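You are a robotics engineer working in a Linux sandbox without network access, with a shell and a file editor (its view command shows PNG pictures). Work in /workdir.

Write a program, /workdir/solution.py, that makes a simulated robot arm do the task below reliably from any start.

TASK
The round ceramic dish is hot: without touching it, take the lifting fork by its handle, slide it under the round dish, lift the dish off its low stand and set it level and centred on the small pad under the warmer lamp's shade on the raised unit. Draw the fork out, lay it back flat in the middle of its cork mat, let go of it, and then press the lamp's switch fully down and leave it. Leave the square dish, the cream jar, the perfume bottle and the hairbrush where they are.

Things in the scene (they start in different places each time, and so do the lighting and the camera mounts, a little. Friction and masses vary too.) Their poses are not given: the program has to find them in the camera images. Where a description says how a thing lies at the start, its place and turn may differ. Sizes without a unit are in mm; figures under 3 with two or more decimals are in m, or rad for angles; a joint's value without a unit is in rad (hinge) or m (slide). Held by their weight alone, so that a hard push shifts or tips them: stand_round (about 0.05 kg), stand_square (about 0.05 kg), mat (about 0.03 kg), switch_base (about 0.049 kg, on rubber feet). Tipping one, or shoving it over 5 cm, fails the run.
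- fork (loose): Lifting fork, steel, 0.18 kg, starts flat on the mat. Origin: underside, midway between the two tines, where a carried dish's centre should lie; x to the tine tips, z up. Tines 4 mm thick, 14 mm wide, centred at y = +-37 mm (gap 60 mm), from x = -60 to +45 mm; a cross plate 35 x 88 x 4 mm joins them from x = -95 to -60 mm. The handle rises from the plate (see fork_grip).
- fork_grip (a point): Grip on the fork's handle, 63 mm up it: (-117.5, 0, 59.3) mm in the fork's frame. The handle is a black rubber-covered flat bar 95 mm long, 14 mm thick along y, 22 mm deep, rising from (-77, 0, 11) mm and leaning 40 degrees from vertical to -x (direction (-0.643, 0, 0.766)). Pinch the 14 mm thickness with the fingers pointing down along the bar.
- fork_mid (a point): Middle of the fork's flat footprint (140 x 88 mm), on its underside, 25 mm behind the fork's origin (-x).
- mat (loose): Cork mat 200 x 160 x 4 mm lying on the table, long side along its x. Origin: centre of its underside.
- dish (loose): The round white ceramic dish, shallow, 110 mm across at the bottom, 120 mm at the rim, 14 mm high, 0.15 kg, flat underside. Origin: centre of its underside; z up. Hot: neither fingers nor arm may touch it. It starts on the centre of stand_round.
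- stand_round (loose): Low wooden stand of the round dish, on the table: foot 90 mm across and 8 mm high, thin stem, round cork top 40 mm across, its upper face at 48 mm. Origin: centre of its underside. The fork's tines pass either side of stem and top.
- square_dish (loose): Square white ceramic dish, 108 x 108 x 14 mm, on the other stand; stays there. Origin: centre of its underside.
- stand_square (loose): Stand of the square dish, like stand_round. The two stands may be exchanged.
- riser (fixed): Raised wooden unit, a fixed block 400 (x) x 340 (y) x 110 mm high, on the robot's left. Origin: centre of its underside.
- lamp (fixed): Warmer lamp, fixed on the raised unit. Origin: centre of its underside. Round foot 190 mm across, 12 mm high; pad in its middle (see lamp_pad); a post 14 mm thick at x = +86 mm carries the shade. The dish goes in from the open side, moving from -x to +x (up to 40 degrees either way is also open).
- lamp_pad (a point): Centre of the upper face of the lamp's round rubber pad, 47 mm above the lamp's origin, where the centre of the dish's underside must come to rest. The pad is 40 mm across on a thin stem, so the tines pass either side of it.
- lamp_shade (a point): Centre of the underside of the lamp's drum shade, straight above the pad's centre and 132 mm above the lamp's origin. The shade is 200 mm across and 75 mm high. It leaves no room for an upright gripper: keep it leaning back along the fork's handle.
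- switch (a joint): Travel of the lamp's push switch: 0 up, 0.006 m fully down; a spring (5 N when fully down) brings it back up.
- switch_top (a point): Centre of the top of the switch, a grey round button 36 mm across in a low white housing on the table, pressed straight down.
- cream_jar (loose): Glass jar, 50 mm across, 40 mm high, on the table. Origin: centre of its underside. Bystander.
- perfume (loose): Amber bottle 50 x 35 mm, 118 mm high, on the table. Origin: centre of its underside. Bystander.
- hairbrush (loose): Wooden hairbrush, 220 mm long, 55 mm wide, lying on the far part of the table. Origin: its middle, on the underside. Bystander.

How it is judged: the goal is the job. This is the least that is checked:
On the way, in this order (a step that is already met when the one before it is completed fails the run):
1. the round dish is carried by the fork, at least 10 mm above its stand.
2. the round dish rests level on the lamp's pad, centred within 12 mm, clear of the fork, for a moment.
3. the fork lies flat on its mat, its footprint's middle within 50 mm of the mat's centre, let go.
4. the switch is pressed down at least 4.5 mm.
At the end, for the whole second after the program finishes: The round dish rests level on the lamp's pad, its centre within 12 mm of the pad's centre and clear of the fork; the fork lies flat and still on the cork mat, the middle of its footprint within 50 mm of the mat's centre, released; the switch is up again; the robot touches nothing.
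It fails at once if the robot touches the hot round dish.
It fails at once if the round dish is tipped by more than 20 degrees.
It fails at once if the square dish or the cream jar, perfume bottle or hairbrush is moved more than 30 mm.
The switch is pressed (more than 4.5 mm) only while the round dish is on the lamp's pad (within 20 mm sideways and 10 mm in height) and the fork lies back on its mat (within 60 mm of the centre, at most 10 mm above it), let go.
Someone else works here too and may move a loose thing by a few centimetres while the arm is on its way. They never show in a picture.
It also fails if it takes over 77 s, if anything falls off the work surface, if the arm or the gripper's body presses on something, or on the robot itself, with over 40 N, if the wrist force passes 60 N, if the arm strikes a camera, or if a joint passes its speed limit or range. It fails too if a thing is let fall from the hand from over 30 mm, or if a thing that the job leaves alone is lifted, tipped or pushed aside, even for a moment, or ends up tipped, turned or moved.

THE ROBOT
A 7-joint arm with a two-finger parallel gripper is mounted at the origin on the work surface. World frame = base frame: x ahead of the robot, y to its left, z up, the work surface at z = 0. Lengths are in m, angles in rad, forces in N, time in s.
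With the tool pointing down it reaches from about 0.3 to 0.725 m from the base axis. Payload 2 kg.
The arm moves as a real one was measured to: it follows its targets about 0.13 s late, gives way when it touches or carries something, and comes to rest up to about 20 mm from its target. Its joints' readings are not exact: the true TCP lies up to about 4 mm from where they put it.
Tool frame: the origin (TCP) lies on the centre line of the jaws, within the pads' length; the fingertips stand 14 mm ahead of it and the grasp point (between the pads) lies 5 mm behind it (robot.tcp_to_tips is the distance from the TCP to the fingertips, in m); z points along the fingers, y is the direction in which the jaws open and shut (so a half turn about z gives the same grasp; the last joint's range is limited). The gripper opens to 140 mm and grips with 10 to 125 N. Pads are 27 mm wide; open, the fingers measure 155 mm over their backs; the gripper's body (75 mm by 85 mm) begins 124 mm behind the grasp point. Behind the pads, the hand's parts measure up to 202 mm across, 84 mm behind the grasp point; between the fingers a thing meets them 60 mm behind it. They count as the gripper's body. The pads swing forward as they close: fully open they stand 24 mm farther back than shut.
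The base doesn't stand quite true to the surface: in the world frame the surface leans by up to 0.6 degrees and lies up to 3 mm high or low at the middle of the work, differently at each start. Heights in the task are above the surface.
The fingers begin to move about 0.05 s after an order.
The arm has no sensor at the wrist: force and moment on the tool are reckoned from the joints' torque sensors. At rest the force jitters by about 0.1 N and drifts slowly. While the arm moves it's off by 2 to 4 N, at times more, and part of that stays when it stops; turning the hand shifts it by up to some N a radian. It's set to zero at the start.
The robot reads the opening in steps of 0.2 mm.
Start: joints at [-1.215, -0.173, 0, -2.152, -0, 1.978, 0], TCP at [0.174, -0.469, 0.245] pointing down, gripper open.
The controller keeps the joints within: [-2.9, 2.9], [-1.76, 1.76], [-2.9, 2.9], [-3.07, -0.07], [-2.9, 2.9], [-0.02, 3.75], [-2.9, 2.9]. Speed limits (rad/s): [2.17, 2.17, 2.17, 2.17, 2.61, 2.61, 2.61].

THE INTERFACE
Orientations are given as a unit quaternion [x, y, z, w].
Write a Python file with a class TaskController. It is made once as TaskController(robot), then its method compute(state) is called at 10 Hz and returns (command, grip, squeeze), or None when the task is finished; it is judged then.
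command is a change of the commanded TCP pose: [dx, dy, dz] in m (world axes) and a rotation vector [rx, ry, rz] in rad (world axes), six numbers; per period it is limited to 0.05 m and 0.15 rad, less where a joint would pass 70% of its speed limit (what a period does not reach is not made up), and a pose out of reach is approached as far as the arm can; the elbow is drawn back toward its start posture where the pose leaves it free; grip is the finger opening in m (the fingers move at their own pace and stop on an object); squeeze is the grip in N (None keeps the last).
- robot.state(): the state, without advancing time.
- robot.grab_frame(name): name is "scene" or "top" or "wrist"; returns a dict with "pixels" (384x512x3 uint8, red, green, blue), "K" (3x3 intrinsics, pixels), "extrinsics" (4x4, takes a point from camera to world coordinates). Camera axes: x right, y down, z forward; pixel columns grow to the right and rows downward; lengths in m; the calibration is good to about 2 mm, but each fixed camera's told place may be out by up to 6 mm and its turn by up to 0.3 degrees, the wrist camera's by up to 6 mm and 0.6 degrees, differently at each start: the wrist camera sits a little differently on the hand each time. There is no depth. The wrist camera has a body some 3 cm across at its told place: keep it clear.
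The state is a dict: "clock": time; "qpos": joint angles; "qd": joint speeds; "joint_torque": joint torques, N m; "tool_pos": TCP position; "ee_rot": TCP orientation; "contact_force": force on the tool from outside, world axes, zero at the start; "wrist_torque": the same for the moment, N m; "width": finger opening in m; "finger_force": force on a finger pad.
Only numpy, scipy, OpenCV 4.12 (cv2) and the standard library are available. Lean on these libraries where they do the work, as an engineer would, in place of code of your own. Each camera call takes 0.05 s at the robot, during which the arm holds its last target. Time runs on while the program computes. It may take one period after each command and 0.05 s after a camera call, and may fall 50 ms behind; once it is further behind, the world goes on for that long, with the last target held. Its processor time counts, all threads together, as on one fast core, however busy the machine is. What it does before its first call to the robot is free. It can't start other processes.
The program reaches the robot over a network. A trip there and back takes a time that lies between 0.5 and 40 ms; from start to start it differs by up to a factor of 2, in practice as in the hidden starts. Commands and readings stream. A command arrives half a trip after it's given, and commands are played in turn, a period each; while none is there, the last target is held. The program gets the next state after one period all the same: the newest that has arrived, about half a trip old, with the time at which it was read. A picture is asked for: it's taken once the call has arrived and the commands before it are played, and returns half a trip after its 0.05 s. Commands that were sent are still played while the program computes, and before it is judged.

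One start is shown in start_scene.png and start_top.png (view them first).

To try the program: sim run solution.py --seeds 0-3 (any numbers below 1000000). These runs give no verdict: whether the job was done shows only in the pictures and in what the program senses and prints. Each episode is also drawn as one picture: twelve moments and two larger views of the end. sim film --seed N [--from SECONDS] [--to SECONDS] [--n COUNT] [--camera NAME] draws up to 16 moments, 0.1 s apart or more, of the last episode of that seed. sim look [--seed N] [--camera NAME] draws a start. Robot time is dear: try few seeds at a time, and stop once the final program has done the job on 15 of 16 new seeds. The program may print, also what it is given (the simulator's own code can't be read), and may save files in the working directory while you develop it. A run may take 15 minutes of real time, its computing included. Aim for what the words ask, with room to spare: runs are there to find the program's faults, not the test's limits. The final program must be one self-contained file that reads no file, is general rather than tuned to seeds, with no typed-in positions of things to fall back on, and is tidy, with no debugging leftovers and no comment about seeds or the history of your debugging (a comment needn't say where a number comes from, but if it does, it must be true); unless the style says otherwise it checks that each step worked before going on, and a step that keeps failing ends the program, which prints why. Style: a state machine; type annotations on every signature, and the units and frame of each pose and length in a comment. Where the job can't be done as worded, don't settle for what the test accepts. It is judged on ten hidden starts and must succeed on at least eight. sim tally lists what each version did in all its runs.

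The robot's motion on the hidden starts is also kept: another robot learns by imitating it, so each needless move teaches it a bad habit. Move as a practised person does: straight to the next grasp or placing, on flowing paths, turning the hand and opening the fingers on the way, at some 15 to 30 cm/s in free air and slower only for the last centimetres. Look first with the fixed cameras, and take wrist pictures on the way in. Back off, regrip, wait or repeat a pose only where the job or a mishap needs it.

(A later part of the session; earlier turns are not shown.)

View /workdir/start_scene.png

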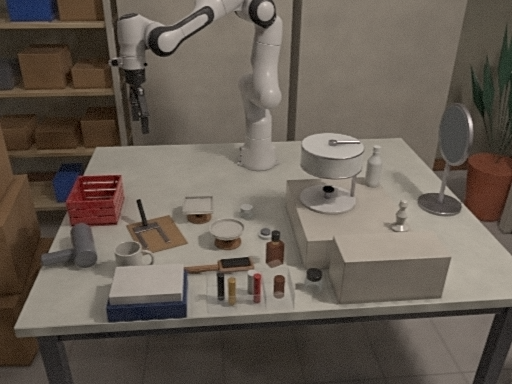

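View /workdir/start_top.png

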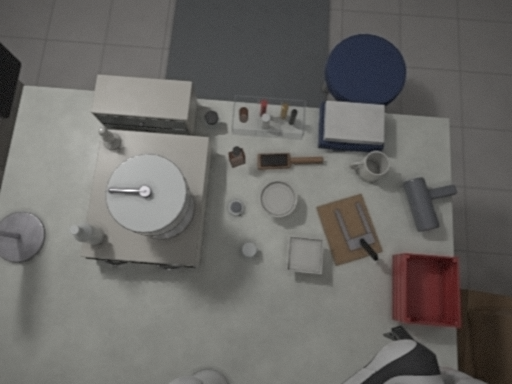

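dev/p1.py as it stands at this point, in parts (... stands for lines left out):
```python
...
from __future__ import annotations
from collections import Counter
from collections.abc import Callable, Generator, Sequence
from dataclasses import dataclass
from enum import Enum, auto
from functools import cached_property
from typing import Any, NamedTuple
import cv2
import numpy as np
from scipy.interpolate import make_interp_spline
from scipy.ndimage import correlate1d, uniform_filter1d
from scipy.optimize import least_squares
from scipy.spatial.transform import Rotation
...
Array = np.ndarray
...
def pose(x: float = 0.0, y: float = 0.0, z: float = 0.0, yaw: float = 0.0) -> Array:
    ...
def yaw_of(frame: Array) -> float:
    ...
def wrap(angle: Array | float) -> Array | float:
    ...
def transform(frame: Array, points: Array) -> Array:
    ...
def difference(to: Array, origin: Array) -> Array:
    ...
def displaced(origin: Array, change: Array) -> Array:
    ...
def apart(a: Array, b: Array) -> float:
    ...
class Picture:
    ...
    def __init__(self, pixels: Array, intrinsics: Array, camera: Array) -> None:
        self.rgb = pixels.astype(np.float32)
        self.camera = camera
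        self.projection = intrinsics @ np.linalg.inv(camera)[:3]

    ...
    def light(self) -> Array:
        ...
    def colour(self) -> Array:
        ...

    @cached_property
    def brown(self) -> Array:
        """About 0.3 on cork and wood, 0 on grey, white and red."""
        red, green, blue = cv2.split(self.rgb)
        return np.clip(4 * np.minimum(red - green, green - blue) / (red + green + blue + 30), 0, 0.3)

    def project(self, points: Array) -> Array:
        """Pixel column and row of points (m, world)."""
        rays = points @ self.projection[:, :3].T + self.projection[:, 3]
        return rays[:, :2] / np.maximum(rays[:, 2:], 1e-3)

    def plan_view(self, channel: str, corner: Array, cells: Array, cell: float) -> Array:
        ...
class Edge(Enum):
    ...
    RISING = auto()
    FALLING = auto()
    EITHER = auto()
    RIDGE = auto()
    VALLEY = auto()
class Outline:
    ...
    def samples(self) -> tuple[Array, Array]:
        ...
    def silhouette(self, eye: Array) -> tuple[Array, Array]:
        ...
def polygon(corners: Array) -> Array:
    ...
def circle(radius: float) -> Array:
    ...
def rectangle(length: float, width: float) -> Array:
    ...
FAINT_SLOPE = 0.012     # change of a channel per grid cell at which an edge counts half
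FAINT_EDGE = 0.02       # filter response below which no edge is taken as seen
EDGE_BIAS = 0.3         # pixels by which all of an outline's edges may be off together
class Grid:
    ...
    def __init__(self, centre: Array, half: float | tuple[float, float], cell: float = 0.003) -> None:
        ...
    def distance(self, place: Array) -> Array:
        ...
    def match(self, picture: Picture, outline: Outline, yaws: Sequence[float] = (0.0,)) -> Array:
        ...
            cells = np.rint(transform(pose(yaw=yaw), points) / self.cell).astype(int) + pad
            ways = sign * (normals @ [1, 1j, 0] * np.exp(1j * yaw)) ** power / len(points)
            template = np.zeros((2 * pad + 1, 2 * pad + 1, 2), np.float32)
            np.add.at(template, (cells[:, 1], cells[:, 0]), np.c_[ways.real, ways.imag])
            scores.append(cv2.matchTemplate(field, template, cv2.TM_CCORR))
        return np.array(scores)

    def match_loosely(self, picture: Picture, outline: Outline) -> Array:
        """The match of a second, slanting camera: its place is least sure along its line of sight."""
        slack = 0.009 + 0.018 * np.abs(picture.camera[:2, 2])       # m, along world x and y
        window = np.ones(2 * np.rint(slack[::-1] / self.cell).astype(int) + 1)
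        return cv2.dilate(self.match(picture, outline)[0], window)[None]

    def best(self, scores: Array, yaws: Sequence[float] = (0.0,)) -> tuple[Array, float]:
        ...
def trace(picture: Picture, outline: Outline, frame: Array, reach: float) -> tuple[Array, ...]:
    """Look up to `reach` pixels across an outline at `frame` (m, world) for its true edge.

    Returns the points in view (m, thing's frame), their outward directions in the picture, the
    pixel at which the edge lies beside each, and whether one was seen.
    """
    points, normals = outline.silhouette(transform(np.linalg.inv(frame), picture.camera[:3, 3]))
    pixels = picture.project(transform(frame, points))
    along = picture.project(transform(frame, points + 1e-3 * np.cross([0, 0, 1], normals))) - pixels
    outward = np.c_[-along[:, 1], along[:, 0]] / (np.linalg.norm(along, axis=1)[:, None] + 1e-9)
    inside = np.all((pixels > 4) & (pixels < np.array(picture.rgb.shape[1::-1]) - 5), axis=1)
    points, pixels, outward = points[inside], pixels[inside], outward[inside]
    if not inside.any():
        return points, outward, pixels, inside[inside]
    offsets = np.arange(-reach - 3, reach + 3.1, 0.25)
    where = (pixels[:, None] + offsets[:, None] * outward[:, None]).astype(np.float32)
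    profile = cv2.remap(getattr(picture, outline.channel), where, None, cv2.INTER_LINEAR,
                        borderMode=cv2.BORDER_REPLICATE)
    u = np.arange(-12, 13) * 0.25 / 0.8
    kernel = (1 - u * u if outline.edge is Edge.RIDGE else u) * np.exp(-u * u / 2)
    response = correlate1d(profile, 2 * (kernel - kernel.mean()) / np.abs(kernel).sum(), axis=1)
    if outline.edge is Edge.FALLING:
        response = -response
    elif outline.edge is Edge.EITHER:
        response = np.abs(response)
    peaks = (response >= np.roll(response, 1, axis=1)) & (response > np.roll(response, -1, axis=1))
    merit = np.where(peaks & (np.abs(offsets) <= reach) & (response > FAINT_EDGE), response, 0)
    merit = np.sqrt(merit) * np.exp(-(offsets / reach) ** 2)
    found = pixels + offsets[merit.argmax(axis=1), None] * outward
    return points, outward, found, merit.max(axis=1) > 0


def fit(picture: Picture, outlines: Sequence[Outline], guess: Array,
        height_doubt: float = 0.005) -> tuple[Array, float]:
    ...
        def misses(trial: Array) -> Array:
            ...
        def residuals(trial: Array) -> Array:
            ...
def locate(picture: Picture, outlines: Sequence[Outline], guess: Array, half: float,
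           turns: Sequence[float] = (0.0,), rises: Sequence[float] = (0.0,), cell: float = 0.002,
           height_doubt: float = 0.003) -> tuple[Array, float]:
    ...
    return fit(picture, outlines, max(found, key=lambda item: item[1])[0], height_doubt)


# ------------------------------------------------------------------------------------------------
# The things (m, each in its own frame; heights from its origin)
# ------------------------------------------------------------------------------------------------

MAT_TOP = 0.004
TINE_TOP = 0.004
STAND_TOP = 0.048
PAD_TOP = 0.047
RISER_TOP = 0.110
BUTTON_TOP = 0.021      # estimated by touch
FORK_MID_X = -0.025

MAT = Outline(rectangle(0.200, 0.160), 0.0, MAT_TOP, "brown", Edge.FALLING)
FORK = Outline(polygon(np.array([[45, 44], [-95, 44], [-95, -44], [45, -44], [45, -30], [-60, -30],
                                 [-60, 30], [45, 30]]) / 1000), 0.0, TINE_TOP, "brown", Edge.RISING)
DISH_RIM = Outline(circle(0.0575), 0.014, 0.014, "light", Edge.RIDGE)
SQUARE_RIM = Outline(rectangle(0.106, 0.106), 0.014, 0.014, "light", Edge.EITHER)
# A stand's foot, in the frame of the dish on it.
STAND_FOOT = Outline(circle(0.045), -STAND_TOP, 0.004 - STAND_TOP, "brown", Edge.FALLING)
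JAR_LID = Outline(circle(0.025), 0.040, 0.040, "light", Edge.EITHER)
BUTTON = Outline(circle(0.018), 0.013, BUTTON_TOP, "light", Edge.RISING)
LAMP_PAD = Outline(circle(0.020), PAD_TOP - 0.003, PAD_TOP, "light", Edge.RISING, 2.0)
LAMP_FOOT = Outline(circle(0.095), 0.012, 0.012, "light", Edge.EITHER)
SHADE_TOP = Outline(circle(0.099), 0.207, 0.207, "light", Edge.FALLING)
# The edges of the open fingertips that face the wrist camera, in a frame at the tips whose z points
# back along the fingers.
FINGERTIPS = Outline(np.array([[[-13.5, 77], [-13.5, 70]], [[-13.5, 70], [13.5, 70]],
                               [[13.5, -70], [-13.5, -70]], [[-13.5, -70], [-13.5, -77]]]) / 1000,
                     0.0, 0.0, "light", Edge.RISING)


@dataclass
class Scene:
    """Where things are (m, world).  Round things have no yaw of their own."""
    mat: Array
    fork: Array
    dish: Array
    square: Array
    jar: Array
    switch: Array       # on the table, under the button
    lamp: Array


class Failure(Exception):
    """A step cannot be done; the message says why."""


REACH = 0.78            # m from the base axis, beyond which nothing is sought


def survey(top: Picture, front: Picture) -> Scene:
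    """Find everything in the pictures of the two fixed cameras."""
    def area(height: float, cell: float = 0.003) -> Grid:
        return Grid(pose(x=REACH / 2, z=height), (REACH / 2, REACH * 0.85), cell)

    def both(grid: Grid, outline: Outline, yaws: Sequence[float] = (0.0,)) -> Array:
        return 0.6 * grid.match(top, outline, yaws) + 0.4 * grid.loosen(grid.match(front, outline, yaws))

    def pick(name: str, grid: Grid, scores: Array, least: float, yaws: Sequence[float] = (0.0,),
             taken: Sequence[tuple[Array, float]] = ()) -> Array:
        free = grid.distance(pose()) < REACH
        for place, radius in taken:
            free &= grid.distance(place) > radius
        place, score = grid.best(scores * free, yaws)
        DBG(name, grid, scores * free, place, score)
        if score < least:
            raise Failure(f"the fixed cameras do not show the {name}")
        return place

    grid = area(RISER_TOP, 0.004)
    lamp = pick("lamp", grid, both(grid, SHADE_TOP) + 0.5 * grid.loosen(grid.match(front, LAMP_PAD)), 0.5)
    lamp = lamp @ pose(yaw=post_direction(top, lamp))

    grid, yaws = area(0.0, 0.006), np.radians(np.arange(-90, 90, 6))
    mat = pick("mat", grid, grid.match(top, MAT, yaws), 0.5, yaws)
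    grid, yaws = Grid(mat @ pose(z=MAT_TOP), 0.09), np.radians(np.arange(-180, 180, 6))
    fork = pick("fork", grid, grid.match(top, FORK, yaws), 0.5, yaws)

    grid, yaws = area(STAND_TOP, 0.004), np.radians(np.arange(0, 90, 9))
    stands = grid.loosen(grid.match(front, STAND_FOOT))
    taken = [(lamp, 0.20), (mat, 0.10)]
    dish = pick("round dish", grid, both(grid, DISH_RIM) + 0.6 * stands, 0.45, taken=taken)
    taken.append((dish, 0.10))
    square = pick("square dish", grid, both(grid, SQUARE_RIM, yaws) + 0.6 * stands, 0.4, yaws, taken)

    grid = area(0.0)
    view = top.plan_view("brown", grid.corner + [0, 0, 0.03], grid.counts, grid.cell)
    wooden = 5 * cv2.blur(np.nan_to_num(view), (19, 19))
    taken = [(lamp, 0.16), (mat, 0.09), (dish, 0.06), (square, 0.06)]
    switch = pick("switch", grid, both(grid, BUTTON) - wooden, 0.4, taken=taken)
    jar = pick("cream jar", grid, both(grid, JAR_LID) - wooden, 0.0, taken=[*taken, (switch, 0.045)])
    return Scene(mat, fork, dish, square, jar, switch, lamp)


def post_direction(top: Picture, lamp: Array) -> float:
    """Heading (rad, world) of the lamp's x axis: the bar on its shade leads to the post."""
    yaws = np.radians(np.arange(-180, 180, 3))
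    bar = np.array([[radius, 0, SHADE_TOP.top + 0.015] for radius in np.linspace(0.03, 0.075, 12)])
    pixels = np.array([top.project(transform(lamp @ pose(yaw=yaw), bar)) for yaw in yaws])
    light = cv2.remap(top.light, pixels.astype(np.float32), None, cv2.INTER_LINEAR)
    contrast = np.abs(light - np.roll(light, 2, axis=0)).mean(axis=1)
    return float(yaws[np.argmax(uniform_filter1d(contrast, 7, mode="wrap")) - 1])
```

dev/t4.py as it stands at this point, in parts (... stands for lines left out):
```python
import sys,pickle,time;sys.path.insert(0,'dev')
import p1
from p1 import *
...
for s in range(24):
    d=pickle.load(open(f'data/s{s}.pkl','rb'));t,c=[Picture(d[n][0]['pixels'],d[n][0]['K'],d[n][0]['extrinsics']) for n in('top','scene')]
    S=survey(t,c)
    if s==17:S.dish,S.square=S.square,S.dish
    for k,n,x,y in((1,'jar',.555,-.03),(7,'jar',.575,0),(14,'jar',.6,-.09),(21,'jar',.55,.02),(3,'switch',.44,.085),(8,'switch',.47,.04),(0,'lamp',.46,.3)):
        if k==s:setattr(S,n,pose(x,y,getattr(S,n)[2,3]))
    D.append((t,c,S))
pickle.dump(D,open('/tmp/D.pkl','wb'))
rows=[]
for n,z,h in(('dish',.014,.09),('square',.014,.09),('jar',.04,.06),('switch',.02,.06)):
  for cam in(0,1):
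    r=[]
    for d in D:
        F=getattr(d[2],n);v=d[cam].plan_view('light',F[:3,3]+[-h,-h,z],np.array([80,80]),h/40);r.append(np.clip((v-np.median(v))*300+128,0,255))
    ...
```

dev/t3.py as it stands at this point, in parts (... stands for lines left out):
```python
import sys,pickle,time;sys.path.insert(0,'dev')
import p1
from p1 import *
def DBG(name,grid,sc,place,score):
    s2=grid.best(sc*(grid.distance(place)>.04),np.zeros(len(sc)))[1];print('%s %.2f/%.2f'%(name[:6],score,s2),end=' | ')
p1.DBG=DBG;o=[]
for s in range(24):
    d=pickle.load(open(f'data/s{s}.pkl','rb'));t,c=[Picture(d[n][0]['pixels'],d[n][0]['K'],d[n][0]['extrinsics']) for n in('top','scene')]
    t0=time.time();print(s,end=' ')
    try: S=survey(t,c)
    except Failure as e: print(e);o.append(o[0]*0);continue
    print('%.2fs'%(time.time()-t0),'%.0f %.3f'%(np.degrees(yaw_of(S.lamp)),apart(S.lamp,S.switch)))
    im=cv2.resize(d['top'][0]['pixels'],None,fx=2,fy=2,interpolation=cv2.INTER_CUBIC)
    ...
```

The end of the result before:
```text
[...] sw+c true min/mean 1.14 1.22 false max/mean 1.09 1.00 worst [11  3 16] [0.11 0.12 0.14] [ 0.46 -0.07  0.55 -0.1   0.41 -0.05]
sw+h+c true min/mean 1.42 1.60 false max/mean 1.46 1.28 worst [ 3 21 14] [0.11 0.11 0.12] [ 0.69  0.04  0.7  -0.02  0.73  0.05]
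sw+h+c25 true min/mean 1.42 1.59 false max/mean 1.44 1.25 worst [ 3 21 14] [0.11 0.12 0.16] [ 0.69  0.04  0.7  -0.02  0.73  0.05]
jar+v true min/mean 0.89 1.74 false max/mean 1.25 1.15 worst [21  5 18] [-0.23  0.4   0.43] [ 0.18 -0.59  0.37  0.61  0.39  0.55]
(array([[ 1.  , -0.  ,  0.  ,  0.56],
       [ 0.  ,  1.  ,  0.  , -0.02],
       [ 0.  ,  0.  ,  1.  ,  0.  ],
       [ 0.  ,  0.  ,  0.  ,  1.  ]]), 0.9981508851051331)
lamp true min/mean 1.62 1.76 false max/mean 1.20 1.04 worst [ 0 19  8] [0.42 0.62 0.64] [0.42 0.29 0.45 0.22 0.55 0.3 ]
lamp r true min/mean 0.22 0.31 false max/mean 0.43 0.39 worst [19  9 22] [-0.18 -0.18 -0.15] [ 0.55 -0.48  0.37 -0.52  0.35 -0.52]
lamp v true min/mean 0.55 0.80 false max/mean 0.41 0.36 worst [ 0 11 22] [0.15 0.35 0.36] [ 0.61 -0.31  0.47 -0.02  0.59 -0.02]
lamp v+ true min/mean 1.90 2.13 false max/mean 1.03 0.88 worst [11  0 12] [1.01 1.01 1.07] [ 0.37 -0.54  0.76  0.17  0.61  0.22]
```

```bash
cd /workdir; python3 - <<'E'
s=open('dev/p1.py').read()
a=s.index("    def match_loosely(");b=s.index("    def best(")
s=s[:a]+'''    def match_loosely(self, picture: Picture, outline: Outline, yaws: Sequence[float] = (0.0,)) -> Array:
        """The match of a second, slanting camera, which is least sure along its line of sight."""
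        slack = 0.009 + 0.018 * np.abs(picture.camera[:2, 2])       # m, along world x and y
        window = np.ones(2 * np.rint(slack[::-1] / self.cell).astype(int) + 1)
        return np.array([cv2.dilate(layer, window) for layer in self.match(picture, outline, yaws)])

    def clutter(self, picture: Picture, height: float) -> Array:
        """How far the surroundings of each cell, at `height` (m), are from plain grey or white."""
        light, colour, brown = (
            np.nan_to_num(picture.plan_view(channel, self.corner + [0, 0, height], self.counts, self.cell))
            for channel in ("light", "colour", "brown"))
        dark = np.maximum(np.median(light) - 0.8 - light, 0)
        size = round(0.06 / self.cell) | 1
        return cv2.blur(10 * np.maximum(colour - 0.04, 0) + 10 * brown + 2 * dark, (size, size))

'''+s[b:]
s=s.replace("        self.rgb = pixels.astype(np.float32)\n","        self.rgb = pixels.astype(np.float32)\n        self.intrinsics = intrinsics\n")
s=s.replace('''    def project(self''','''    def relative_to(self, frame: Array) -> Picture:
        """The same picture with `frame` (m, world) standing in for the world frame."""
        return Picture(self.rgb, self.intrinsics, np.linalg.inv(frame) @ self.camera)

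    def project(self''')
s=s.replace('''    if outline.edge is Edge.FALLING:
        response = -response''','''    if outline.edge in (Edge.FALLING, Edge.VALLEY):
        response = -response''').replace("1 - u * u if outline.edge is Edge.RIDGE else u","1 - u * u if outline.edge in (Edge.RIDGE, Edge.VALLEY) else u")
s=s[:s.index("MAT_TOP = ")]+'''MAT_TOP = 0.004
TINE_TOP = 0.004
STAND_TOP = 0.048
PAD_TOP = 0.047
RISER_TOP = 0.110
BUTTON_TOP = 0.021      # estimated by touch
FORK_MID_X = -0.025

MAT = Outline(rectangle(0.199, 0.159), 0.0, MAT_TOP, "brown", Edge.FALLING)
FORK = Outline(polygon(np.array([[45, 44], [-95, 44], [-95, -44], [45, -44], [45, -30], [-60, -30],
                                 [-60, 30], [45, 30]]) / 1000), 0.0, TINE_TOP, "brown", Edge.RISING)
DISH_RIM = Outline(circle(0.0575), 0.014, 0.014, "light", Edge.RIDGE)
DISH_WALL = Outline(circle(0.0515), 0.010, 0.010, "light", Edge.VALLEY)
SQUARE_RIM = Outline(rectangle(0.106, 0.106), 0.014, 0.014, "light", Edge.EITHER)
SQUARE_WALL = Outline(rectangle(0.093, 0.093), 0.010, 0.010, "light", Edge.VALLEY)
# A stand's foot, in the frame of the dish on it.
STAND_FOOT = Outline(circle(0.045), -STAND_TOP, 0.004 - STAND_TOP, "brown", Edge.FALLING)
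JAR_LID = Outline(circle(0.023), 0.040, 0.040, "light", Edge.FALLING)
JAR_EDGE = Outline(circle(0.027), 0.040, 0.040, "light", Edge.VALLEY)
BUTTON = Outline(circle(0.0175), 0.013, BUTTON_TOP, "light", Edge.RISING)
HOUSING = Outline(circle(0.023), 0.013, 0.013, "light", Edge.RIDGE)
LAMP_PAD = Outline(circle(0.020), PAD_TOP - 0.003, PAD_TOP, "light", Edge.RISING, 2.0)
LAMP_FOOT = Outline(circle(0.095), 0.012, 0.012, "light", Edge.EITHER)
SHADE_TOP = Outline(circle(0.099), 0.207, 0.207, "light", Edge.FALLING)
SHADE_BAND = Outline(circle(0.102), 0.207, 0.207, "light", Edge.VALLEY)
# The edges of the wide open fingertips that face the wrist camera.  Their frame, TIPS (m, tool
# frame), has z pointing back along the fingers and lies where pictures show them on average.
FINGERTIPS = Outline(np.array([[[-13.5, 77], [-13.5, 70]], [[-13.5, 70], [13.5, 70]],
                               [[13.5, -70], [-13.5, -70]], [[-13.5, -70], [-13.5, -77]]]) / 1000,
                     0.0, 0.0, "light", Edge.RISING)
FLIP = np.diag([1.0, -1.0, -1.0, 1.0])      # half a turn about x
TIPS = pose(x=0.0016, z=-0.0137) @ FLIP

REACH = 0.78            # m from the base axis, beyond which nothing is sought


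class Failure(Exception):
    """The job cannot go on; the message says why."""


@dataclass
class Scene:
    """Where things are (m, world)."""
    mat: Array
    fork: Array
    dish: Array
    square: Array
    jar: Array
    switch: Array       # on the table, under the button
    lamp: Array

    def bystanders(self) -> Array:
        """Points (m, world) round the things that stand about as high as the fork slides."""
        return np.vstack([transform(self.square, SQUARE_RIM.samples[0]),
                          transform(self.jar, JAR_EDGE.samples[0]),
                          transform(self.switch, BUTTON.samples[0])])


def survey(top: Picture, front: Picture) -> Scene:
    """Find everything in the pictures of the two fixed cameras."""
    def area(height: float, cell: float = 0.003) -> Grid:
        return Grid(pose(x=REACH / 2, z=height), (REACH / 2, REACH * 0.85), cell)

    def pick(name: str, grid: Grid, scores: Array, least: float, yaws: Sequence[float] = (0.0,),
             taken: Sequence[tuple[Array, float]] = ()) -> Array:
        free = grid.distance(pose()) < REACH
        for place, radius in taken:
            free &= grid.distance(place) > radius
        place, score = grid.best(scores * free, yaws)
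        if score < least:
            raise Failure(f"the fixed cameras do not show the {name}")
        return place

    grid = area(RISER_TOP, 0.004)
    lamp = pick("lamp", grid, grid.match(top, SHADE_BAND) + 0.5 * grid.match(top, SHADE_TOP)
                + 0.5 * grid.match_loosely(front, LAMP_PAD), 0.8)
    lamp = lamp @ pose(yaw=post_direction(top, lamp))

    grid, yaws = area(0.0, 0.006), np.radians(np.arange(-90, 90, 6))
    mat = pick("mat", grid, grid.match(top, MAT, yaws), 0.5, yaws)
    grid, yaws = Grid(mat @ pose(z=MAT_TOP), 0.09), np.radians(np.arange(-180, 180, 6))
    fork = pick("fork", grid, grid.match(top, FORK, yaws), 0.5, yaws)

    grid, yaws = area(STAND_TOP), np.radians(np.arange(0, 90, 9))
    on_stand = 0.5 * grid.match_loosely(front, STAND_FOOT) - grid.clutter(top, DISH_RIM.top)
    taken = [(lamp, 0.18), (mat, 0.09)]
    dish = pick("round dish", grid, grid.match(top, DISH_WALL) + 0.5 * grid.match(top, DISH_RIM)
                + on_stand, 0.8, taken=taken)
    square = pick("square dish", grid, grid.match(top, SQUARE_RIM, yaws) + on_stand
                  + 0.5 * grid.match(top, SQUARE_WALL, yaws)
                  + 0.5 * grid.match_loosely(front, SQUARE_RIM, yaws), 0.5, yaws, [*taken, (dish, 0.10)])

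    grid = area(0.0)
    clutter = grid.clutter(top, 0.03)
    taken = [(lamp, 0.16), (mat, 0.09), (dish, 0.06), (square, 0.06)]
    switch = pick("switch", grid, grid.match(top, BUTTON) + 0.5 * grid.match(top, HOUSING)
                  + 0.3 * grid.match_loosely(front, BUTTON) - clutter, 0.9, taken=taken)
    jar = pick("cream jar", grid, grid.match(top, JAR_LID) + grid.match(top, JAR_EDGE) - clutter, 0.5,
               taken=[*taken, (switch, 0.045)])
    return Scene(mat, fork, dish, square, jar, switch, lamp)


'''+s[s.index("def post_direction"):]
open('dev/p1.py','w').write(s)
E
cat > dev/p2.py <<'E'


# ------------------------------------------------------------------------------------------------
# Motion: smooth paths, and a servo that keeps the soft arm on them
# ------------------------------------------------------------------------------------------------

PERIOD = 0.1            # s
TURN_RATE = 1.0         # rad/s
# The arm's links as modified Denavit-Hartenberg rows: a (m), d (m), alpha (rad).
LINKS = ((0, 0.333, 0), (0, 0, -np.pi / 2), (0, 0.316, np.pi / 2), (0.0825, 0, np.pi / 2),
         (-0.0825, 0.384, -np.pi / 2), (0, 0, np.pi / 2), (0.088, 0, np.pi / 2))
WRIST_TO_TCP = 0.340    # m, along the tool's z
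# Fitted to logged motion: how far friction holds each joint behind its target (rad), and how
# long after a command has been played the hand follows it (s).
JOINT_DRAG = np.array([0.004, 0.0045, 0.004, 0.0035, 0.019, 0.008, 0.015])
LAG = 0.18


class Waypoint(NamedTuple):
    pose: Array             # of the tool (m, world)
    speed: float            # m/s on the way to it
    rounding: float = 0.0   # m before and after it over which its corner is cut


def timed_path(start: Array, route: Sequence[Waypoint]) -> Array:
    """One row per period from rest to rest: the tool's `difference` from the route's last pose."""
    knots = [difference(frame, route[-1].pose) for frame in (start, *(w.pose for w in route))]
    points, speeds = [knots[0]], []
    for before, corner, after, way, onward in zip(knots, knots[1:], knots[2:], route, route[1:]):
        entry, leave = (corner + (end - corner) * min(0.5, way.rounding / (np.linalg.norm((end - corner)[:3]) + 1e-9))
                        for end in (before, after))
        for t in np.linspace(0, 1, 9):
            points.append((1 - t) ** 2 * entry + 2 * t * (1 - t) * corner + t ** 2 * leave)
            speeds.append((1 - t) * way.speed + t * onward.speed)
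    steps = np.diff([*points, knots[-1]], axis=0)
    spans = np.maximum(np.linalg.norm(steps[:, :3], axis=1) / [*speeds, route[-1].speed],
                       np.linalg.norm(steps[:, 3:], axis=1) / TURN_RATE)
    times = np.r_[0, np.cumsum(spans + 1e-6)]
    ticks = np.linspace(0, times[-1], int(np.ceil(times[-1] / PERIOD)) + 1)
    path = make_interp_spline(times, [*points, knots[-1]], k=1)(ticks)
    return correlate1d(np.pad(path, ((2, 2), (0, 0)), "edge"), np.array([1, 2, 2, 2, 1]) / 8, axis=0, mode="nearest")


def jacobian(joints: Array, tcp: Array) -> Array:
    """Tool shift (m) and turn (rad), world axes, per rad of each joint; `tcp` in m, world."""
    frame, columns = np.eye(4), []
    for (a, d, alpha), angle in zip(LINKS, joints):
        frame = frame @ displaced(np.eye(4), np.array([a, 0, 0, alpha, 0, 0])) @ pose(z=d, yaw=angle)
        columns.append(np.r_[np.cross(frame[:3, 2], tcp - frame[:3, 3]), frame[:3, 2]])
    return np.array(columns).T


class Arm:
    """Turns a reference pose into commands, making up for the joints' friction and sag."""

    def __init__(self, state: dict[str, Any]) -> None:
        self.sense(state)
        self.reference = self.tool.copy()       # where the tool is meant to be (m, world)
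        self.touching = False                   # while True, falling short is not corrected
        self.sent = self.tool.copy()            # the reference of the last command (m, world)
        self.step = np.zeros(6)                 # its change in that command (m, rad, world)
        self.times = [state["clock"] - 1.0]
        self.progress = [np.zeros(6)]           # the sum of steps played by each of those times
        self.drag = np.zeros(7)                 # -1..1: the way each joint last moved
        self.lead = np.zeros(6)                 # what is added against friction (m, rad, world)
        self.trim = np.zeros(6)                 # what is added against remaining error (likewise)

    def sense(self, state: dict[str, Any]) -> None:
        self.state = state
        self.tool = np.eye(4)                   # as the joints tell it (m, world)
        self.tool[:3, :3] = Rotation.from_quat(state["ee_rot"]).as_matrix()
        self.tool[:3, 3] = state["tool_pos"]

    def error(self) -> float:
        """Distance of the tool from its reference (m)."""
        return float(np.linalg.norm(self.reference[:3, 3] - self.tool[:3, 3]))

    def command(self) -> Array:
        """The change of the commanded pose for this period (m, rad, world axes)."""
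        now = self.state["clock"]
        self.times = [*self.times[-12:], max(now - PERIOD, self.times[-1] + 1e-3), now]
        self.progress = [*self.progress[-12:], self.progress[-1], self.progress[-1] + self.step]
        played = make_interp_spline(self.times, self.progress, k=1)(now - LAG * np.linspace(0.3, 1.7, 5))
        behind = difference(self.sent, self.tool) - (self.progress[-1] - played.mean(axis=0))
        trim = self.trim if self.touching else np.clip(self.trim + 0.22 * behind, -0.05, 0.05)

        self.step = difference(self.reference, self.sent)
        columns = jacobian(self.state["qpos"], self.tool[:3, 3])
        self.drag = np.clip(self.drag + np.linalg.pinv(columns) @ self.step / 0.003, -1, 1)
        lead = columns @ (JOINT_DRAG * self.drag)
        change = self.step + (lead - self.lead) + (trim - self.trim)
        self.sent, self.lead, self.trim = self.reference.copy(), lead, trim
        return change


# ------------------------------------------------------------------------------------------------
# Planning
# ------------------------------------------------------------------------------------------------

# The tool on the handle (m, fork frame): fingers down along the bar, wrist camera above them,
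# and the TCP 5 mm past the grip point.
GRASP = displaced(pose(x=-0.1175, z=0.0593), np.array([0, 0, 0, 0, np.radians(140), 0])) @ pose(z=0.005)

FREE, LADEN, NEAR, CREEP = 0.28, 0.22, 0.13, 0.045      # m/s
HANDLE_GATE = 0.075     # m back along the handle, where the fingertips are clear of its end
DISH_GATE = 0.130       # m from the dish's centre, where the tines are clear of its rim
LAMP_GATE = 0.180       # m from the pad, where the wrist camera still sees it under the shade
DISH_DROP = 0.018       # m of the fork's underside below the dish's while it slides in or out
PAD_GAP = 0.011         # m of the dish above the pad on the way in
OVER_DISHES = 0.100     # m above the table, for the fork's underside
OVER_BOTTLE = 0.160     # likewise
OPENING = 0.060         # m between the fingers as they pass the handle
SQUEEZE = 100.0         # N


def at_height(frame: Array, z: float) -> Array:
    """A pose moved straight up or down to height `z` (m, world)."""
    return pose(z=z - frame[2, 3]) @ frame


def heading(frame: Array, yaw: float) -> Array:
    """A level pose at the same place (m, world) with another yaw (rad)."""
    return pose(*frame[:3, 3], yaw)


def clearance(start: Array, end: Array, points: Array) -> float:
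    """Least gap (m), seen from above, from points to the fork moving between two poses (m, world)."""
    change, gaps = difference(end, start), []
    for share in np.linspace(0, 1, 8):
        x, y, _ = transform(np.linalg.inv(displaced(start, share * change)), points).T
        gaps.append(np.hypot(np.maximum(np.abs(x + 0.040) - 0.085, 0), np.maximum(np.abs(y) - 0.044, 0)).min())
    return float(min(gaps))


def strain(fork: Array) -> float:
    """How far (m) a fork pose (m, world) puts the wrist outside its easy range from the base."""
    radius = apart(fork @ GRASP @ pose(z=-WRIST_TO_TCP), pose())
    return max(0.36 - radius, radius - 0.69, 0.0)


def best_way_in(start: Array, target: Array, yaws: Array, gate: float, onward: float,
                obstacles: Array | None = None) -> float:
    """The yaw (rad) at which to bring the fork from `start` to `target` (m, world).

    It comes in straight over the last `gate` (m), and turns to the yaw `onward` afterwards.
    """
    def cost(yaw: float) -> float:
        inside = heading(target, yaw)
        outside = inside @ pose(x=-gate)
        turning = (yaw - yaw_of(start)) ** 2 + (yaw - onward) ** 2
        gap = 1.0 if obstacles is None else clearance(outside, inside, obstacles)
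        return (apart(start, outside) + 0.05 * turning + 4 * max(strain(inside), strain(outside))
                + 500 * max(0.04 - gap, 0.0) ** 2)

    return float(min(yaws, key=cost))


# ------------------------------------------------------------------------------------------------
# The state machine
# ------------------------------------------------------------------------------------------------


class State(Enum):
    SURVEY = auto()
    REACH_FORK = auto()
    GRIP_FORK = auto()
    SLIDE_UNDER = auto()
    CARRY_DISH = auto()
    SET_DISH_DOWN = auto()
    RETURN_FORK = auto()
    LAY_FORK_DOWN = auto()
    REACH_SWITCH = auto()
    PRESS_SWITCH = auto()
    DONE = auto()


class Look(NamedTuple):
    """A wrist picture taken during a move."""
    where: float                        # m along the path; if negative, m before its end
    aim: Callable[[], Array | None]     # gives the move's last tool pose anew, or None if unseen


# Each state is a generator that yields once per period and returns the next state.
Step = Generator[None, None, State]
Move = Generator[None, None, bool]
TRIES = 3


class TaskController:
    def __init__(self, robot: Any) -> None:
        self.robot = robot
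        self.arm = Arm(robot.state())
        self.opening = 0.140                        # m
        self.scene: Scene
        self.told_mount = np.eye(4)                 # wrist camera as told (m, tool frame)
        self.mount = np.eye(4)                      # and as measured (m, tool frame)
        self.hold = GRASP                           # the tool in the fork's frame (m)
        self.load: Array | None = None              # the carried dish in the fork's frame (m)
        self.mat_height = MAT_TOP                   # of the fork's underside on the mat (m, world)
        self.way_in = 0.0                           # the fork's yaw at the dish or the lamp (rad)
        self.fork_checked = self.dish_checked = False
        self.tries: Counter[State] = Counter()
        self.machine = self.run()

    def compute(self, state: dict[str, Any]) -> tuple[Array, float, float] | None:
        self.arm.sense(state)
        try:
            next(self.machine)
        except StopIteration:
            return None
        return self.arm.command(), self.opening, SQUEEZE

    def run(self) -> Generator[None, None, None]:
        handlers: dict[State, Callable[[], Step]] = {
            State.SURVEY: self.look_around, State.REACH_FORK: self.reach_fork,
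            State.GRIP_FORK: self.grip_fork, State.SLIDE_UNDER: self.slide_under,
            State.CARRY_DISH: self.carry_dish, State.SET_DISH_DOWN: self.set_dish_down,
            State.RETURN_FORK: self.return_fork, State.LAY_FORK_DOWN: self.lay_fork_down,
            State.REACH_SWITCH: self.reach_switch, State.PRESS_SWITCH: self.press_switch}
        state = State.SURVEY
        try:
            while state is not State.DONE:
                state = yield from handlers[state]()
            print("Done: the dish is on the pad, the fork on its mat, and the switch was pressed.")
        except Failure as failure:
            print(f"Stopped in {state.name}: {failure}.")

    def retry(self, state: State, reason: str) -> State:
        """Go back to a state, unless it has failed too often."""
        self.tries[state] += 1
        if self.tries[state] >= TRIES:
            raise Failure(f"{reason} ({TRIES} tries)")
        print(f"Trying {state.name} again: {reason}.")
        return state

    # ---- States ----

    def look_around(self) -> Step:
        """Find everything with the fixed cameras, and measure the wrist camera's mount."""
        try:
            self.scene = survey(self.fixed_picture("top"), self.fixed_picture("scene"))
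            self.measure_mount()
        except Failure as failure:
            yield
            return self.retry(State.SURVEY, str(failure))
        return State.REACH_FORK

    def reach_fork(self) -> Step:
        """Swing in behind the handle and slide the open fingers down along it."""
        self.opening = OPENING
        goal = self.scene.fork @ GRASP
        route = [Waypoint(goal @ pose(z=-HANDLE_GATE - 0.035), FREE, 0.05),
                 Waypoint(goal @ pose(z=-0.015), NEAR), Waypoint(goal, CREEP)]
        looks = [Look(where, self.aim_at_fork) for where in (-0.21, -0.12, -0.05)]
        if not (yield from self.travel(route, looks, HANDLE_GATE)):
            yield from self.travel([Waypoint(self.arm.reference @ pose(z=-HANDLE_GATE), NEAR)])
            return self.retry(State.REACH_FORK, "the fork moved or was not seen")
        yield from self.settle()
        return State.GRIP_FORK

    def grip_fork(self) -> Step:
        """Pinch the handle and see how the fork sits in the hand."""
        self.opening, self.arm.touching = 0.0, True
        yield
        self.follow_neighbours()
        yield from self.wait_until(lambda: self.arm.state["width"] < 0.016, 1.0)
        yield
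        picture, tool = self.wrist_picture()
        fork, share = locate(picture, [FORK], at_height(heading(tool @ np.linalg.inv(GRASP), yaw_of(self.scene.fork)),
                                                        self.scene.fork[2, 3]), 0.02, (-0.06, 0.0, 0.06))
        self.arm.touching = False
        if share < 0.35 or not 0.008 < self.arm.state["width"] < 0.017:
            self.opening = OPENING
            yield from self.wait_until(lambda: self.arm.state["width"] > 0.04, 1.0)
            yield from self.travel([Waypoint(self.arm.reference @ pose(z=-HANDLE_GATE - 0.035), NEAR)])
            return self.retry(State.REACH_FORK, "the fingers did not close squarely on the handle")
        self.scene.fork, self.mat_height = fork, fork[2, 3]
        self.hold = np.linalg.inv(fork) @ tool
        self.scene.dish = at_height(self.scene.dish, self.mat_height - MAT_TOP + STAND_TOP)
        return State.SLIDE_UNDER

    def slide_under(self) -> Step:
        """Bring the tines under the dish from a side that is free."""
        scene, start = self.scene, self.fork_reference()
        bystanders = scene.bystanders()
        yaws = yaw_of(start) + np.radians(np.arange(-60, 91, 5))
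        self.way_in = best_way_in(start, scene.dish, yaws, DISH_GATE, yaw_of(scene.lamp), bystanders)
        inside = heading(scene.dish, self.way_in) @ pose(z=-DISH_DROP)
        outside = inside @ pose(x=-DISH_GATE)
        if clearance(outside, inside, bystanders) < 0.003:
            raise Failure("there is no free way under the dish")
        obstacles = np.vstack([bystanders, transform(scene.dish, DISH_RIM.samples[0])])
        if clearance(start, outside, obstacles) > 0.02:
            way = [(at_height(start, inside[2, 3] + 0.005), NEAR, 0.03), (outside, LADEN, 0.04)]
        else:
            way = [(at_height(start, OVER_DISHES), LADEN, 0.04),
                   (at_height(outside, OVER_DISHES), FREE, 0.04), (outside, LADEN, 0.025)]
        way += [(inside @ pose(x=-0.015), NEAR, 0.0), (inside, CREEP, 0.0)]
        looks = [Look(where, self.aim_under_dish) for where in (-0.22, -0.135, -0.075, -0.02)]
        if not (yield from self.travel(self.fork_route(way), looks, 0.07)):
            back = max(0.0, DISH_GATE - apart(self.fork_reference(), scene.dish))
            yield from self.travel(self.fork_route([(self.fork_reference() @ pose(x=-back), NEAR, 0.0)]))
            return self.retry(State.SLIDE_UNDER, "the dish moved or was not seen")
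        yield from self.settle()
        return State.CARRY_DISH

    def carry_dish(self) -> Step:
        """Lift the dish, swing it to the lamp's open side and bring it in over the pad."""
        scene, start = self.scene, self.fork_reference()
        yaws = yaw_of(scene.lamp) + np.radians(np.arange(-25, 26, 5))
        self.way_in = best_way_in(start, scene.lamp, yaws, LAMP_GATE, yaw_of(scene.fork))
        inside = self.fork_over_pad()
        way, looks = [], []
        if start[2, 3] < OVER_DISHES:
            way = [(start @ pose(z=DISH_DROP + 0.004), CREEP, 0.0),
                   (at_height(start, inside[2, 3]), LADEN, 0.05)]
            looks = [Look(0.06, self.aim_by_load)]
        way += [(inside @ pose(x=-LAMP_GATE), LADEN, 0.06), (inside @ pose(x=-0.02), NEAR, 0.0),
                (inside, CREEP, 0.0)]
        looks += [Look(-0.21, self.aim_at_pad), Look(-0.16, self.aim_at_pad), Look(-0.055, self.aim_at_shade)]
        if not (yield from self.travel(self.fork_route(way), looks, 0.07)):
            yield from self.travel(self.fork_route([(self.fork_over_pad() @ pose(x=-LAMP_GATE), NEAR, 0.0)]))
            return self.retry(State.CARRY_DISH, "the dish on the fork or the lamp's pad was not seen")
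        yield from self.settle()
        return State.SET_DISH_DOWN

    def set_dish_down(self) -> Step:
        """Lower the tines past the pad, which takes the dish off them."""
        below = self.fork_reference() @ pose(z=TINE_TOP - PAD_GAP - DISH_DROP)
        yield from self.travel(self.fork_route([(below, 0.035, 0.0)]))
        if self.arm.error() > 0.008:
            yield from self.settle()
        if self.arm.error() > 0.008:
            raise Failure("the fork is held up under the dish")
        return State.RETURN_FORK

    def return_fork(self) -> Step:
        """Draw the fork out, check the dish, and bring the fork back over the middle of its mat."""
        start, goal = self.fork_reference(), self.fork_over_mat()
        way, looks = [], []
        if apart(start, self.scene.lamp) < DISH_GATE:
            clear = at_height(start @ pose(x=-LAMP_GATE - 0.02), OVER_BOTTLE)
            way = [(start @ pose(x=-0.02), 0.08, 0.0), (start @ pose(x=-0.12), 0.16, 0.02), (clear, LADEN, 0.06)]
            looks = [Look(0.16, self.check_dish)]
        way += [(at_height(goal, OVER_DISHES + 0.02), FREE, 0.06), (goal @ pose(z=0.015), LADEN, 0.0),
                (goal, CREEP, 0.0)]
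        looks += [Look(where, self.aim_at_mat) for where in (-0.17, -0.08)]
        if not (yield from self.travel(self.fork_route(way), looks, 0.04)):
            yield from self.travel(self.fork_route([(at_height(self.fork_reference(), OVER_DISHES), NEAR, 0.0)]))
            return self.retry(State.RETURN_FORK, "the mat moved or was not seen")
        return State.LAY_FORK_DOWN

    def lay_fork_down(self) -> Step:
        """Lower the fork until the mat takes its weight, then let go."""
        if not (yield from self.push_down(2.0, 0.025)):
            raise Failure("the fork did not meet the mat")
        self.scene.fork = self.arm.tool @ np.linalg.inv(self.hold)
        self.opening = OPENING
        if not (yield from self.wait_until(lambda: self.arm.state["width"] > 0.025, 1.0)):
            raise Failure("the fingers did not open")
        self.arm.touching = False
        return State.REACH_SWITCH

    def reach_switch(self) -> Step:
        """Slide off the handle, check the fork, and come down over the button, fingers closing."""
        start, goal = self.arm.reference, self.tool_over_button()
        route, looks = [], []
        if not self.fork_checked:
            route = [Waypoint(start @ pose(z=-HANDLE_GATE - 0.04), LADEN, 0.04)]
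            looks = [Look(0.05, self.check_fork)]
        route += [Waypoint(at_height(goal, OVER_BOTTLE), FREE, 0.07),
                  Waypoint(pose(z=0.015) @ goal, LADEN), Waypoint(goal, CREEP)]
        looks += [Look(-0.20, self.aim_at_button), Look(-0.12, self.aim_and_close)]
        if not (yield from self.travel(route, looks, 0.06)):
            self.opening = OPENING
            yield from self.travel([Waypoint(at_height(self.arm.reference, OVER_BOTTLE), NEAR)])
            return self.retry(State.REACH_SWITCH, "the switch moved or was not seen")
        return State.PRESS_SWITCH

    def press_switch(self) -> Step:
        """Press until the force is well past the spring's 5 N, so the button is at its stop."""
        pressed = yield from self.push_down(8.0, 0.035)
        bottom = self.arm.tool[2, 3] - self.robot.tcp_to_tips - self.scene.switch[2, 3]    # m above the table
        yield from self.travel([Waypoint(pose(z=0.07) @ self.arm.reference, NEAR)])
        self.arm.touching = False
        if not pressed or bottom > BUTTON_TOP + 0.005:
            return self.retry(State.REACH_SWITCH, "the button did not go down to its stop")
        return State.DONE

    # ---- Moves ----

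    def travel(self, route: Sequence[Waypoint], looks: Sequence[Look] = (), gate: float = 0.0) -> Move:
        """Follow a route, easing it over to where each look on the way puts its end.

        A large correction is finished before the last `gate` (m).  Gives False, part way, if one
        comes later than that or if two looks in a row see nothing.
        """
        goal, path = route[-1].pose, timed_path(self.arm.reference, route)
        ticks = np.arange(len(path))
        spline = make_interp_spline(ticks, path, k=1)
        along = np.r_[0, np.cumsum(np.linalg.norm(np.diff(path[:, :3], axis=0), axis=1))]     # m
        due = [(look.where if look.where >= 0 else along[-1] + look.where, look.aim) for look in looks]
        wanted = easing = shift = np.zeros(6)       # corrections of the goal (m, rad, world)
        tick, pace, unseen, pending = 0.0, 1.0, 0, 0.0
        while tick < ticks[-1] or due or pending > 0.0005:
            reached = np.interp(tick - pace * LAG / PERIOD, ticks, along) if tick < ticks[-1] else np.inf
            left = along[-1] - np.interp(tick, ticks, along)
            if due and reached >= due[0][0]:
                seen = due.pop(0)[1]()
                unseen = unseen + 1 if seen is None else 0
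                wanted = wanted if seen is None else difference(seen, goal)
                if unseen > 1 or (left < gate and np.linalg.norm((wanted - shift)[:2]) > 0.015):
                    return False
            easing = easing + 0.55 * (wanted - easing)
            shift = shift + 0.55 * (easing - shift)
            pending = np.linalg.norm((wanted - shift)[:3])
            pace = np.clip(pace + (-0.34 if pending > 0.010 and left < gate + 0.05 else 0.34), 0, 1)
            tick = min(tick + pace, ticks[-1])
            self.arm.reference = displaced(goal, shift) @ np.linalg.inv(goal) @ displaced(goal, spline(tick))
            yield
        return True

    def wait_until(self, condition: Callable[[], bool], limit: float) -> Move:
        """Hold still until the condition is met, for at most `limit` (s)."""
        for _ in range(round(limit / PERIOD)):
            if condition():
                return True
            yield
        return condition()

    def settle(self) -> Move:
        """Let the arm catch up with its reference."""
        return (yield from self.wait_until(lambda: self.arm.error() < 0.002, 0.6))

    def push_down(self, force: float, depth: float) -> Move:
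        """Sink slowly, by at most `depth` (m), until something pushes back with `force` (N)."""
        free = self.arm.state["contact_force"][2]
        self.arm.touching = True
        for _ in range(round(depth / 0.0025)):
            self.arm.reference = pose(z=-0.0025) @ self.arm.reference
            yield
            if self.arm.state["contact_force"][2] - free > force:
                return True
        return False

    # ---- Poses that the moves end at (m, world) ----

    def fork_reference(self) -> Array:
        """Where the held fork is meant to be now."""
        return self.arm.reference @ np.linalg.inv(self.hold)

    def fork_route(self, way: Sequence[tuple[Array, float, float]]) -> list[Waypoint]:
        """The tool's waypoints for those of the held fork: pose, speed (m/s) and rounding (m)."""
        return [Waypoint(fork @ self.hold, speed, rounding) for fork, speed, rounding in way]

    def fork_over_pad(self) -> Array:
        load = pose(z=TINE_TOP) if self.load is None else self.load
        return heading(self.scene.lamp, self.way_in) @ pose(z=PAD_TOP + PAD_GAP) @ np.linalg.inv(load)

    def fork_over_mat(self) -> Array:
        turn = wrap(2 * (yaw_of(self.scene.mat) - yaw_of(self.scene.fork))) / 2
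        middle = heading(self.scene.mat, yaw_of(self.scene.fork) + turn)
        return at_height(middle @ pose(x=-FORK_MID_X), self.mat_height + 0.005)

    def tool_over_button(self) -> Array:
        """Pointing down, the jaws slanting to the raised unit and the camera on the far side."""
        x, y, z = self.scene.switch[:3, 3]
        yaw = np.arctan2(y, x) + np.radians(215)
        return pose(x, y, z + BUTTON_TOP + self.robot.tcp_to_tips + 0.006, yaw) @ FLIP

    # ---- Pictures ----

    def fixed_picture(self, name: str) -> Picture:
        frame = self.robot.grab_frame(name)
        return Picture(frame["pixels"], frame["K"], frame["extrinsics"])

    def wrist_picture(self) -> tuple[Picture, Array]:
        """A picture from the measured mount, and the tool's pose (m, world) when it was taken."""
        frame = self.robot.grab_frame("wrist")
        tool = frame["extrinsics"] @ np.linalg.inv(self.told_mount)
        return Picture(frame["pixels"], frame["K"], tool @ self.mount), tool

    def measure_mount(self) -> None:
        """Correct the wrist camera's told place by where it sees the open fingertips."""
        picture = self.fixed_picture("wrist")
        self.told_mount = np.linalg.inv(self.arm.tool) @ picture.camera
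        picture = picture.relative_to(self.arm.tool @ TIPS)
        tips, share = locate(picture, [FINGERTIPS], pose(), 0.012, rises=(-0.004, 0.0, 0.004), cell=0.001)
        if share < 0.5:
            raise Failure("the wrist camera does not show the fingertips")
        self.mount = TIPS @ np.linalg.inv(tips) @ picture.camera

    def follow_neighbours(self) -> None:
        """See from above whether the dish, or what stands near it, has been moved."""
        top = self.fixed_picture("top")
        for name, outlines in (("dish", (DISH_WALL, DISH_RIM)), ("square", (SQUARE_WALL, SQUARE_RIM)),
                               ("jar", (JAR_LID, JAR_EDGE)), ("switch", (BUTTON, HOUSING))):
            known = getattr(self.scene, name)
            grid, yaws = Grid(known, 0.06), [yaw_of(known)]
            scores = sum(grid.match(top, outline, yaws) for outline in outlines)
            place, score = grid.best(scores, yaws)
            if score > max(1.0, grid.best(scores * (grid.distance(known) < 0.01), yaws)[1] + 0.4):
                setattr(self.scene, name, place)

    def aim_at_fork(self) -> Array | None:
        picture, _ = self.wrist_picture()
        fork, share = locate(picture, [FORK], self.scene.fork, 0.07, np.linspace(-0.4, 0.4, 9), cell=0.003)
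        if share < 0.4:
            return None
        self.scene.fork = fork
        return fork @ GRASP

    def aim_under_dish(self) -> Array | None:
        picture, _ = self.wrist_picture()
        dish, share = locate(picture, [DISH_RIM], self.scene.dish, 0.07, height_doubt=0.002)
        if share < 0.4:
            return None
        self.scene.dish = dish
        return heading(dish, self.way_in) @ pose(z=-DISH_DROP) @ self.hold

    def measure_load(self, picture: Picture, tool: Array) -> None:
        """Find where the dish lies on the fork."""
        picture = picture.relative_to(tool @ np.linalg.inv(self.hold))
        dish, share = locate(picture, [DISH_RIM], pose(z=TINE_TOP), 0.02, height_doubt=0.001)
        if share > 0.4:
            self.load = heading(dish, 0.0)

    def aim_by_load(self) -> Array | None:
        self.measure_load(*self.wrist_picture())
        return None if self.load is None else self.fork_over_pad() @ self.hold

    def aim_at_pad(self) -> Array | None:
        picture, tool = self.wrist_picture()
        self.measure_load(picture, tool)
        lamp, share = locate(picture, [LAMP_PAD, LAMP_FOOT], self.scene.lamp, 0.03,
                             rises=np.linspace(-0.008, 0.008, 5), height_doubt=0.005)
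        if share < 0.3 or self.load is None:
            return None
        self.scene.lamp = heading(lamp, yaw_of(self.scene.lamp))
        return self.fork_over_pad() @ self.hold

    def aim_at_shade(self) -> Array | None:
        """Close in, the shade hides the pad but itself shows the lamp's axis best."""
        picture, _ = self.wrist_picture()
        lamp, share = locate(picture, [SHADE_TOP], self.scene.lamp, 0.012, cell=0.001, height_doubt=0.001)
        return self.fork_over_pad() @ self.hold

    def check_dish(self) -> Array:
        picture, _ = self.wrist_picture()
        pad = self.scene.lamp @ pose(z=PAD_TOP)
        dish, share = locate(picture, [DISH_RIM], pad, 0.02, height_doubt=0.0005)
        return self.fork_over_mat() @ self.hold

    def aim_at_mat(self) -> Array | None:
        picture, _ = self.wrist_picture()
        guess = at_height(self.scene.mat, self.mat_height - MAT_TOP)
        mat, share = locate(picture, [MAT], guess, 0.07, np.linspace(-0.4, 0.4, 9), cell=0.004)
        if share < 0.25:
            return None
        self.scene.mat = mat
        return self.fork_over_mat() @ self.hold

    def check_fork(self) -> Array:
        picture, _ = self.wrist_picture()
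        fork, share = locate(picture, [FORK], heading(self.scene.fork, yaw_of(self.scene.fork)), 0.03, (-0.1, 0.0, 0.1))
        self.fork_checked = True
        return self.tool_over_button()

    def aim_at_button(self) -> Array | None:
        picture, _ = self.wrist_picture()
        switch, share = locate(picture, [BUTTON], self.scene.switch, 0.06)
        if share < 0.5:
            return None
        self.scene.switch = switch
        return self.tool_over_button()

    def aim_and_close(self) -> Array | None:
        """The last look at the button, which the closing fingers then hide."""
        goal = self.aim_at_button()
        self.opening = 0.0
        return goal
E
cat > dev/wrap.py <<'E'


# ======== dev logging wrapper ========
import pickle as _pk, time as _tm, inspect as _in
_L={'log':[],'pics':[],'loc':[]}
_locate=locate
def locate(picture,outlines,guess,*a,**k):
    F,q=_locate(picture,outlines,guess,*a,**k)
    who=_in.currentframe().f_back.f_code.co_name
    _L['loc'].append(dict(who=who,pic=len(_L['pics'])-1,cam=picture.camera,guess=guess,F=F,q=q,outs=[n for o in outlines for n,v in globals().items() if v is o],k=len(_L['log'])))
    return F,q
class _R:
    def __init__(s,r): s.r=r;s.tcp_to_tips=r.tcp_to_tips
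    def state(s): return s.r.state()
    def grab_frame(s,n):
        f=s.r.grab_frame(n);_L['pics'].append(dict(f,name=n,k=len(_L['log'])));return f
_TC=TaskController
class TaskController(_TC):
    def __init__(s,r): super().__init__(_R(r))
    def compute(s,st):
        t=_tm.process_time()
        try: o=super().compute(st)
        except Exception:
            import traceback;traceback.print_exc();o=None
        g=s.machine.gi_yieldfrom
        _L['log'].append(dict(st,T=s.arm.tool,ref=s.arm.reference.copy(),trim=s.arm.trim,lead=s.arm.lead,cmd=None if o is None else o[0],tag=g.__name__ if g else 'end',cpu=_tm.process_time()-t))
        if o is None:
            for n in('scene','top'): s.robot.grab_frame(n)
            _L.update(scene=vars(s.scene) if hasattr(s,'scene') else None,hold=s.hold,load=s.load,mount=s.mount,told=s.told_mount)
            k=_tm.time_ns();_pk.dump(_L,open('/workdir/data/run_%d.pkl'%k,'wb'));print('FILE',k)
        return o
E
cat > dev/go.sh <<'E'
#!/bin/bash
cd /workdir; cat solution.py dev/wrap.py > dev/logged.py
sim run dev/logged.py --seeds $1 | tee /tmp/last.txt | grep -v FILE
awk '/^seed [0-9]+:/{s=$2; sub(":","",s)} /FILE/{system("mv data/run_" $2 ".pkl data/r" s ".pkl")}' /tmp/last.txt
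E
chmod +x dev/go.sh; cat dev/p1.py dev/p2.py > solution.py
cat > dev/t3.py <<'E'
import sys,pickle,time;sys.path.insert(0,'.');sys.path.insert(0,'dev')
import p1
from solution import *
D=pickle.load(open('/tmp/D.pkl','rb'));print(GRASP.round(3))
for s in range(24):
    d=pickle.load(open(f'data/s{s}.pkl','rb'));t,c=[Picture(d[n][0]['pixels'],d[n][0]['K'],d[n][0]['extrinsics']) for n in('top','scene')]
    t0=time.time();S=survey(t,c);t1=time.time()
    y=best_way_in(S.fork,S.dish,yaw_of(S.fork)+np.radians(np.arange(-60,91,5)),DISH_GATE,yaw_of(S.lamp),S.bystanders());I=heading(S.dish,y);O=I@pose(x=-DISH_GATE);t2=time.time()
    y2=best_way_in(I,S.lamp,yaw_of(S.lamp)+np.radians(np.arange(-25,26,5)),LAMP_GATE,yaw_of(S.fork))
    print(s,'%.2f %.3f'%(t1-t0,t2-t1),[n for n in vars(S) if apart(getattr(S,n),getattr(D[s][2],n))>.02],'yaw fork %.0f dish %.0f lamp %.0f/%.0f'%tuple(np.degrees([yaw_of(S.fork),y,y2,yaw_of(S.lamp)])),'clear %.3f strain %.3f %.3f low %.3f'%(clearance(O,I,S.bystanders()),max(strain(I),strain(O)),strain(heading(S.lamp,y2)),clearance(S.fork,O,np.vstack([S.bystanders(),transform(S.dish,DISH_RIM.samples[0])]))))
E
python3 dev/t3.py
```

```text
[[-0.766  0.     0.643 -0.114]
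 [ 0.     1.     0.     0.   ]
 [-0.643  0.    -0.766  0.055]
 [ 0.     0.     0.     1.   ]]
0 0.64 0.009 [] yaw fork 30 dish 65 lamp 76/96 clear 0.083 strain 0.000 0.000 low 0.004
1 0.67 0.009 [] yaw fork 42 dish 77 lamp 80/105 clear 0.049 strain 0.000 0.000 low 0.028
2 0.68 0.009 [] yaw fork 36 dish 71 lamp 79/84 clear 0.036 strain 0.002 0.000 low 0.028
3 0.66 0.009 [] yaw fork 36 dish 51 lamp 77/102 clear 0.056 strain 0.000 0.000 low 0.028
4 0.68 0.009 [] yaw fork 24 dish 69 lamp 79/99 clear 0.024 strain 0.000 0.000 low 0.028
5 0.69 0.009 [] yaw fork 30 dish 60 lamp 80/90 clear 0.070 strain 0.000 0.000 low 0.022
6 0.67 0.009 ['square'] yaw fork 30 dish 60 lamp 73/93 clear 0.059 strain 0.000 0.000 low 0.028
7 0.67 0.009 [] yaw fork 30 dish 45 lamp 84/84 clear 0.058 strain 0.000 0.000 low 0.028
8 0.68 0.008 [] yaw fork 18 dish 63 lamp 73/93 clear 0.036 strain 0.008 0.000 low 0.028
9 0.69 0.009 [] yaw fork 36 dish 96 lamp 86/111 clear 0.030 strain 0.121 0.000 low 0.028
10 0.72 0.009 [] yaw fork 24 dish 64 lamp 77/102 clear 0.028 strain 0.011 0.000 low 0.028
11 0.72 0.009 [] yaw fork 24 dish 74 lamp 78/78 clear 0.031 strain 0.002 0.000 low 0.022
12 0.71 0.008 [] yaw fork 36 dish 71 lamp 80/105 clear 0.031 strain 0.045 0.000 low 0.001
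13 0.72 0.010 [] yaw fork 36 dish 66 lamp 77/102 clear 0.120 strain 0.000 0.000 low 0.000
14 0.71 0.010 [] yaw fork 6 dish 41 lamp 86/111 clear 0.022 strain 0.000 0.000 low 0.000
15 0.71 0.010 [] yaw fork 42 dish 67 lamp 80/105 clear 0.030 strain 0.024 0.000 low 0.028
16 0.72 0.009 [] yaw fork 24 dish 54 lamp 89/114 clear 0.055 strain 0.000 0.000 low 0.015
17 0.70 0.009 ['dish'] yaw fork 42 dish 82 lamp 95/90 clear 0.025 strain 0.047 0.000 low 0.025
18 0.70 0.010 [] yaw fork 18 dish 58 lamp 73/93 clear 0.036 strain 0.000 0.000 low 0.028
19 0.70 0.009 [] yaw fork 30 dish 55 lamp 83/108 clear 0.041 strain 0.000 0.000 low 0.007
20 0.69 0.009 [] yaw fork 24 dish 59 lamp 66/81 clear 0.030 strain 0.000 0.000 low 0.014
21 0.69 0.009 ['jar'] yaw fork 24 dish 69 lamp 82/102 clear 0.025 strain 0.000 0.000 low 0.025
22 0.72 0.010 [] yaw fork 30 dish 70 lamp 92/117 clear 0.047 strain 0.000 0.000 low 0.028
23 0.71 0.010 [] yaw fork 18 dish 53 lamp 79/84 clear 0.075 strain 0.000 0.000 low 0.028
```

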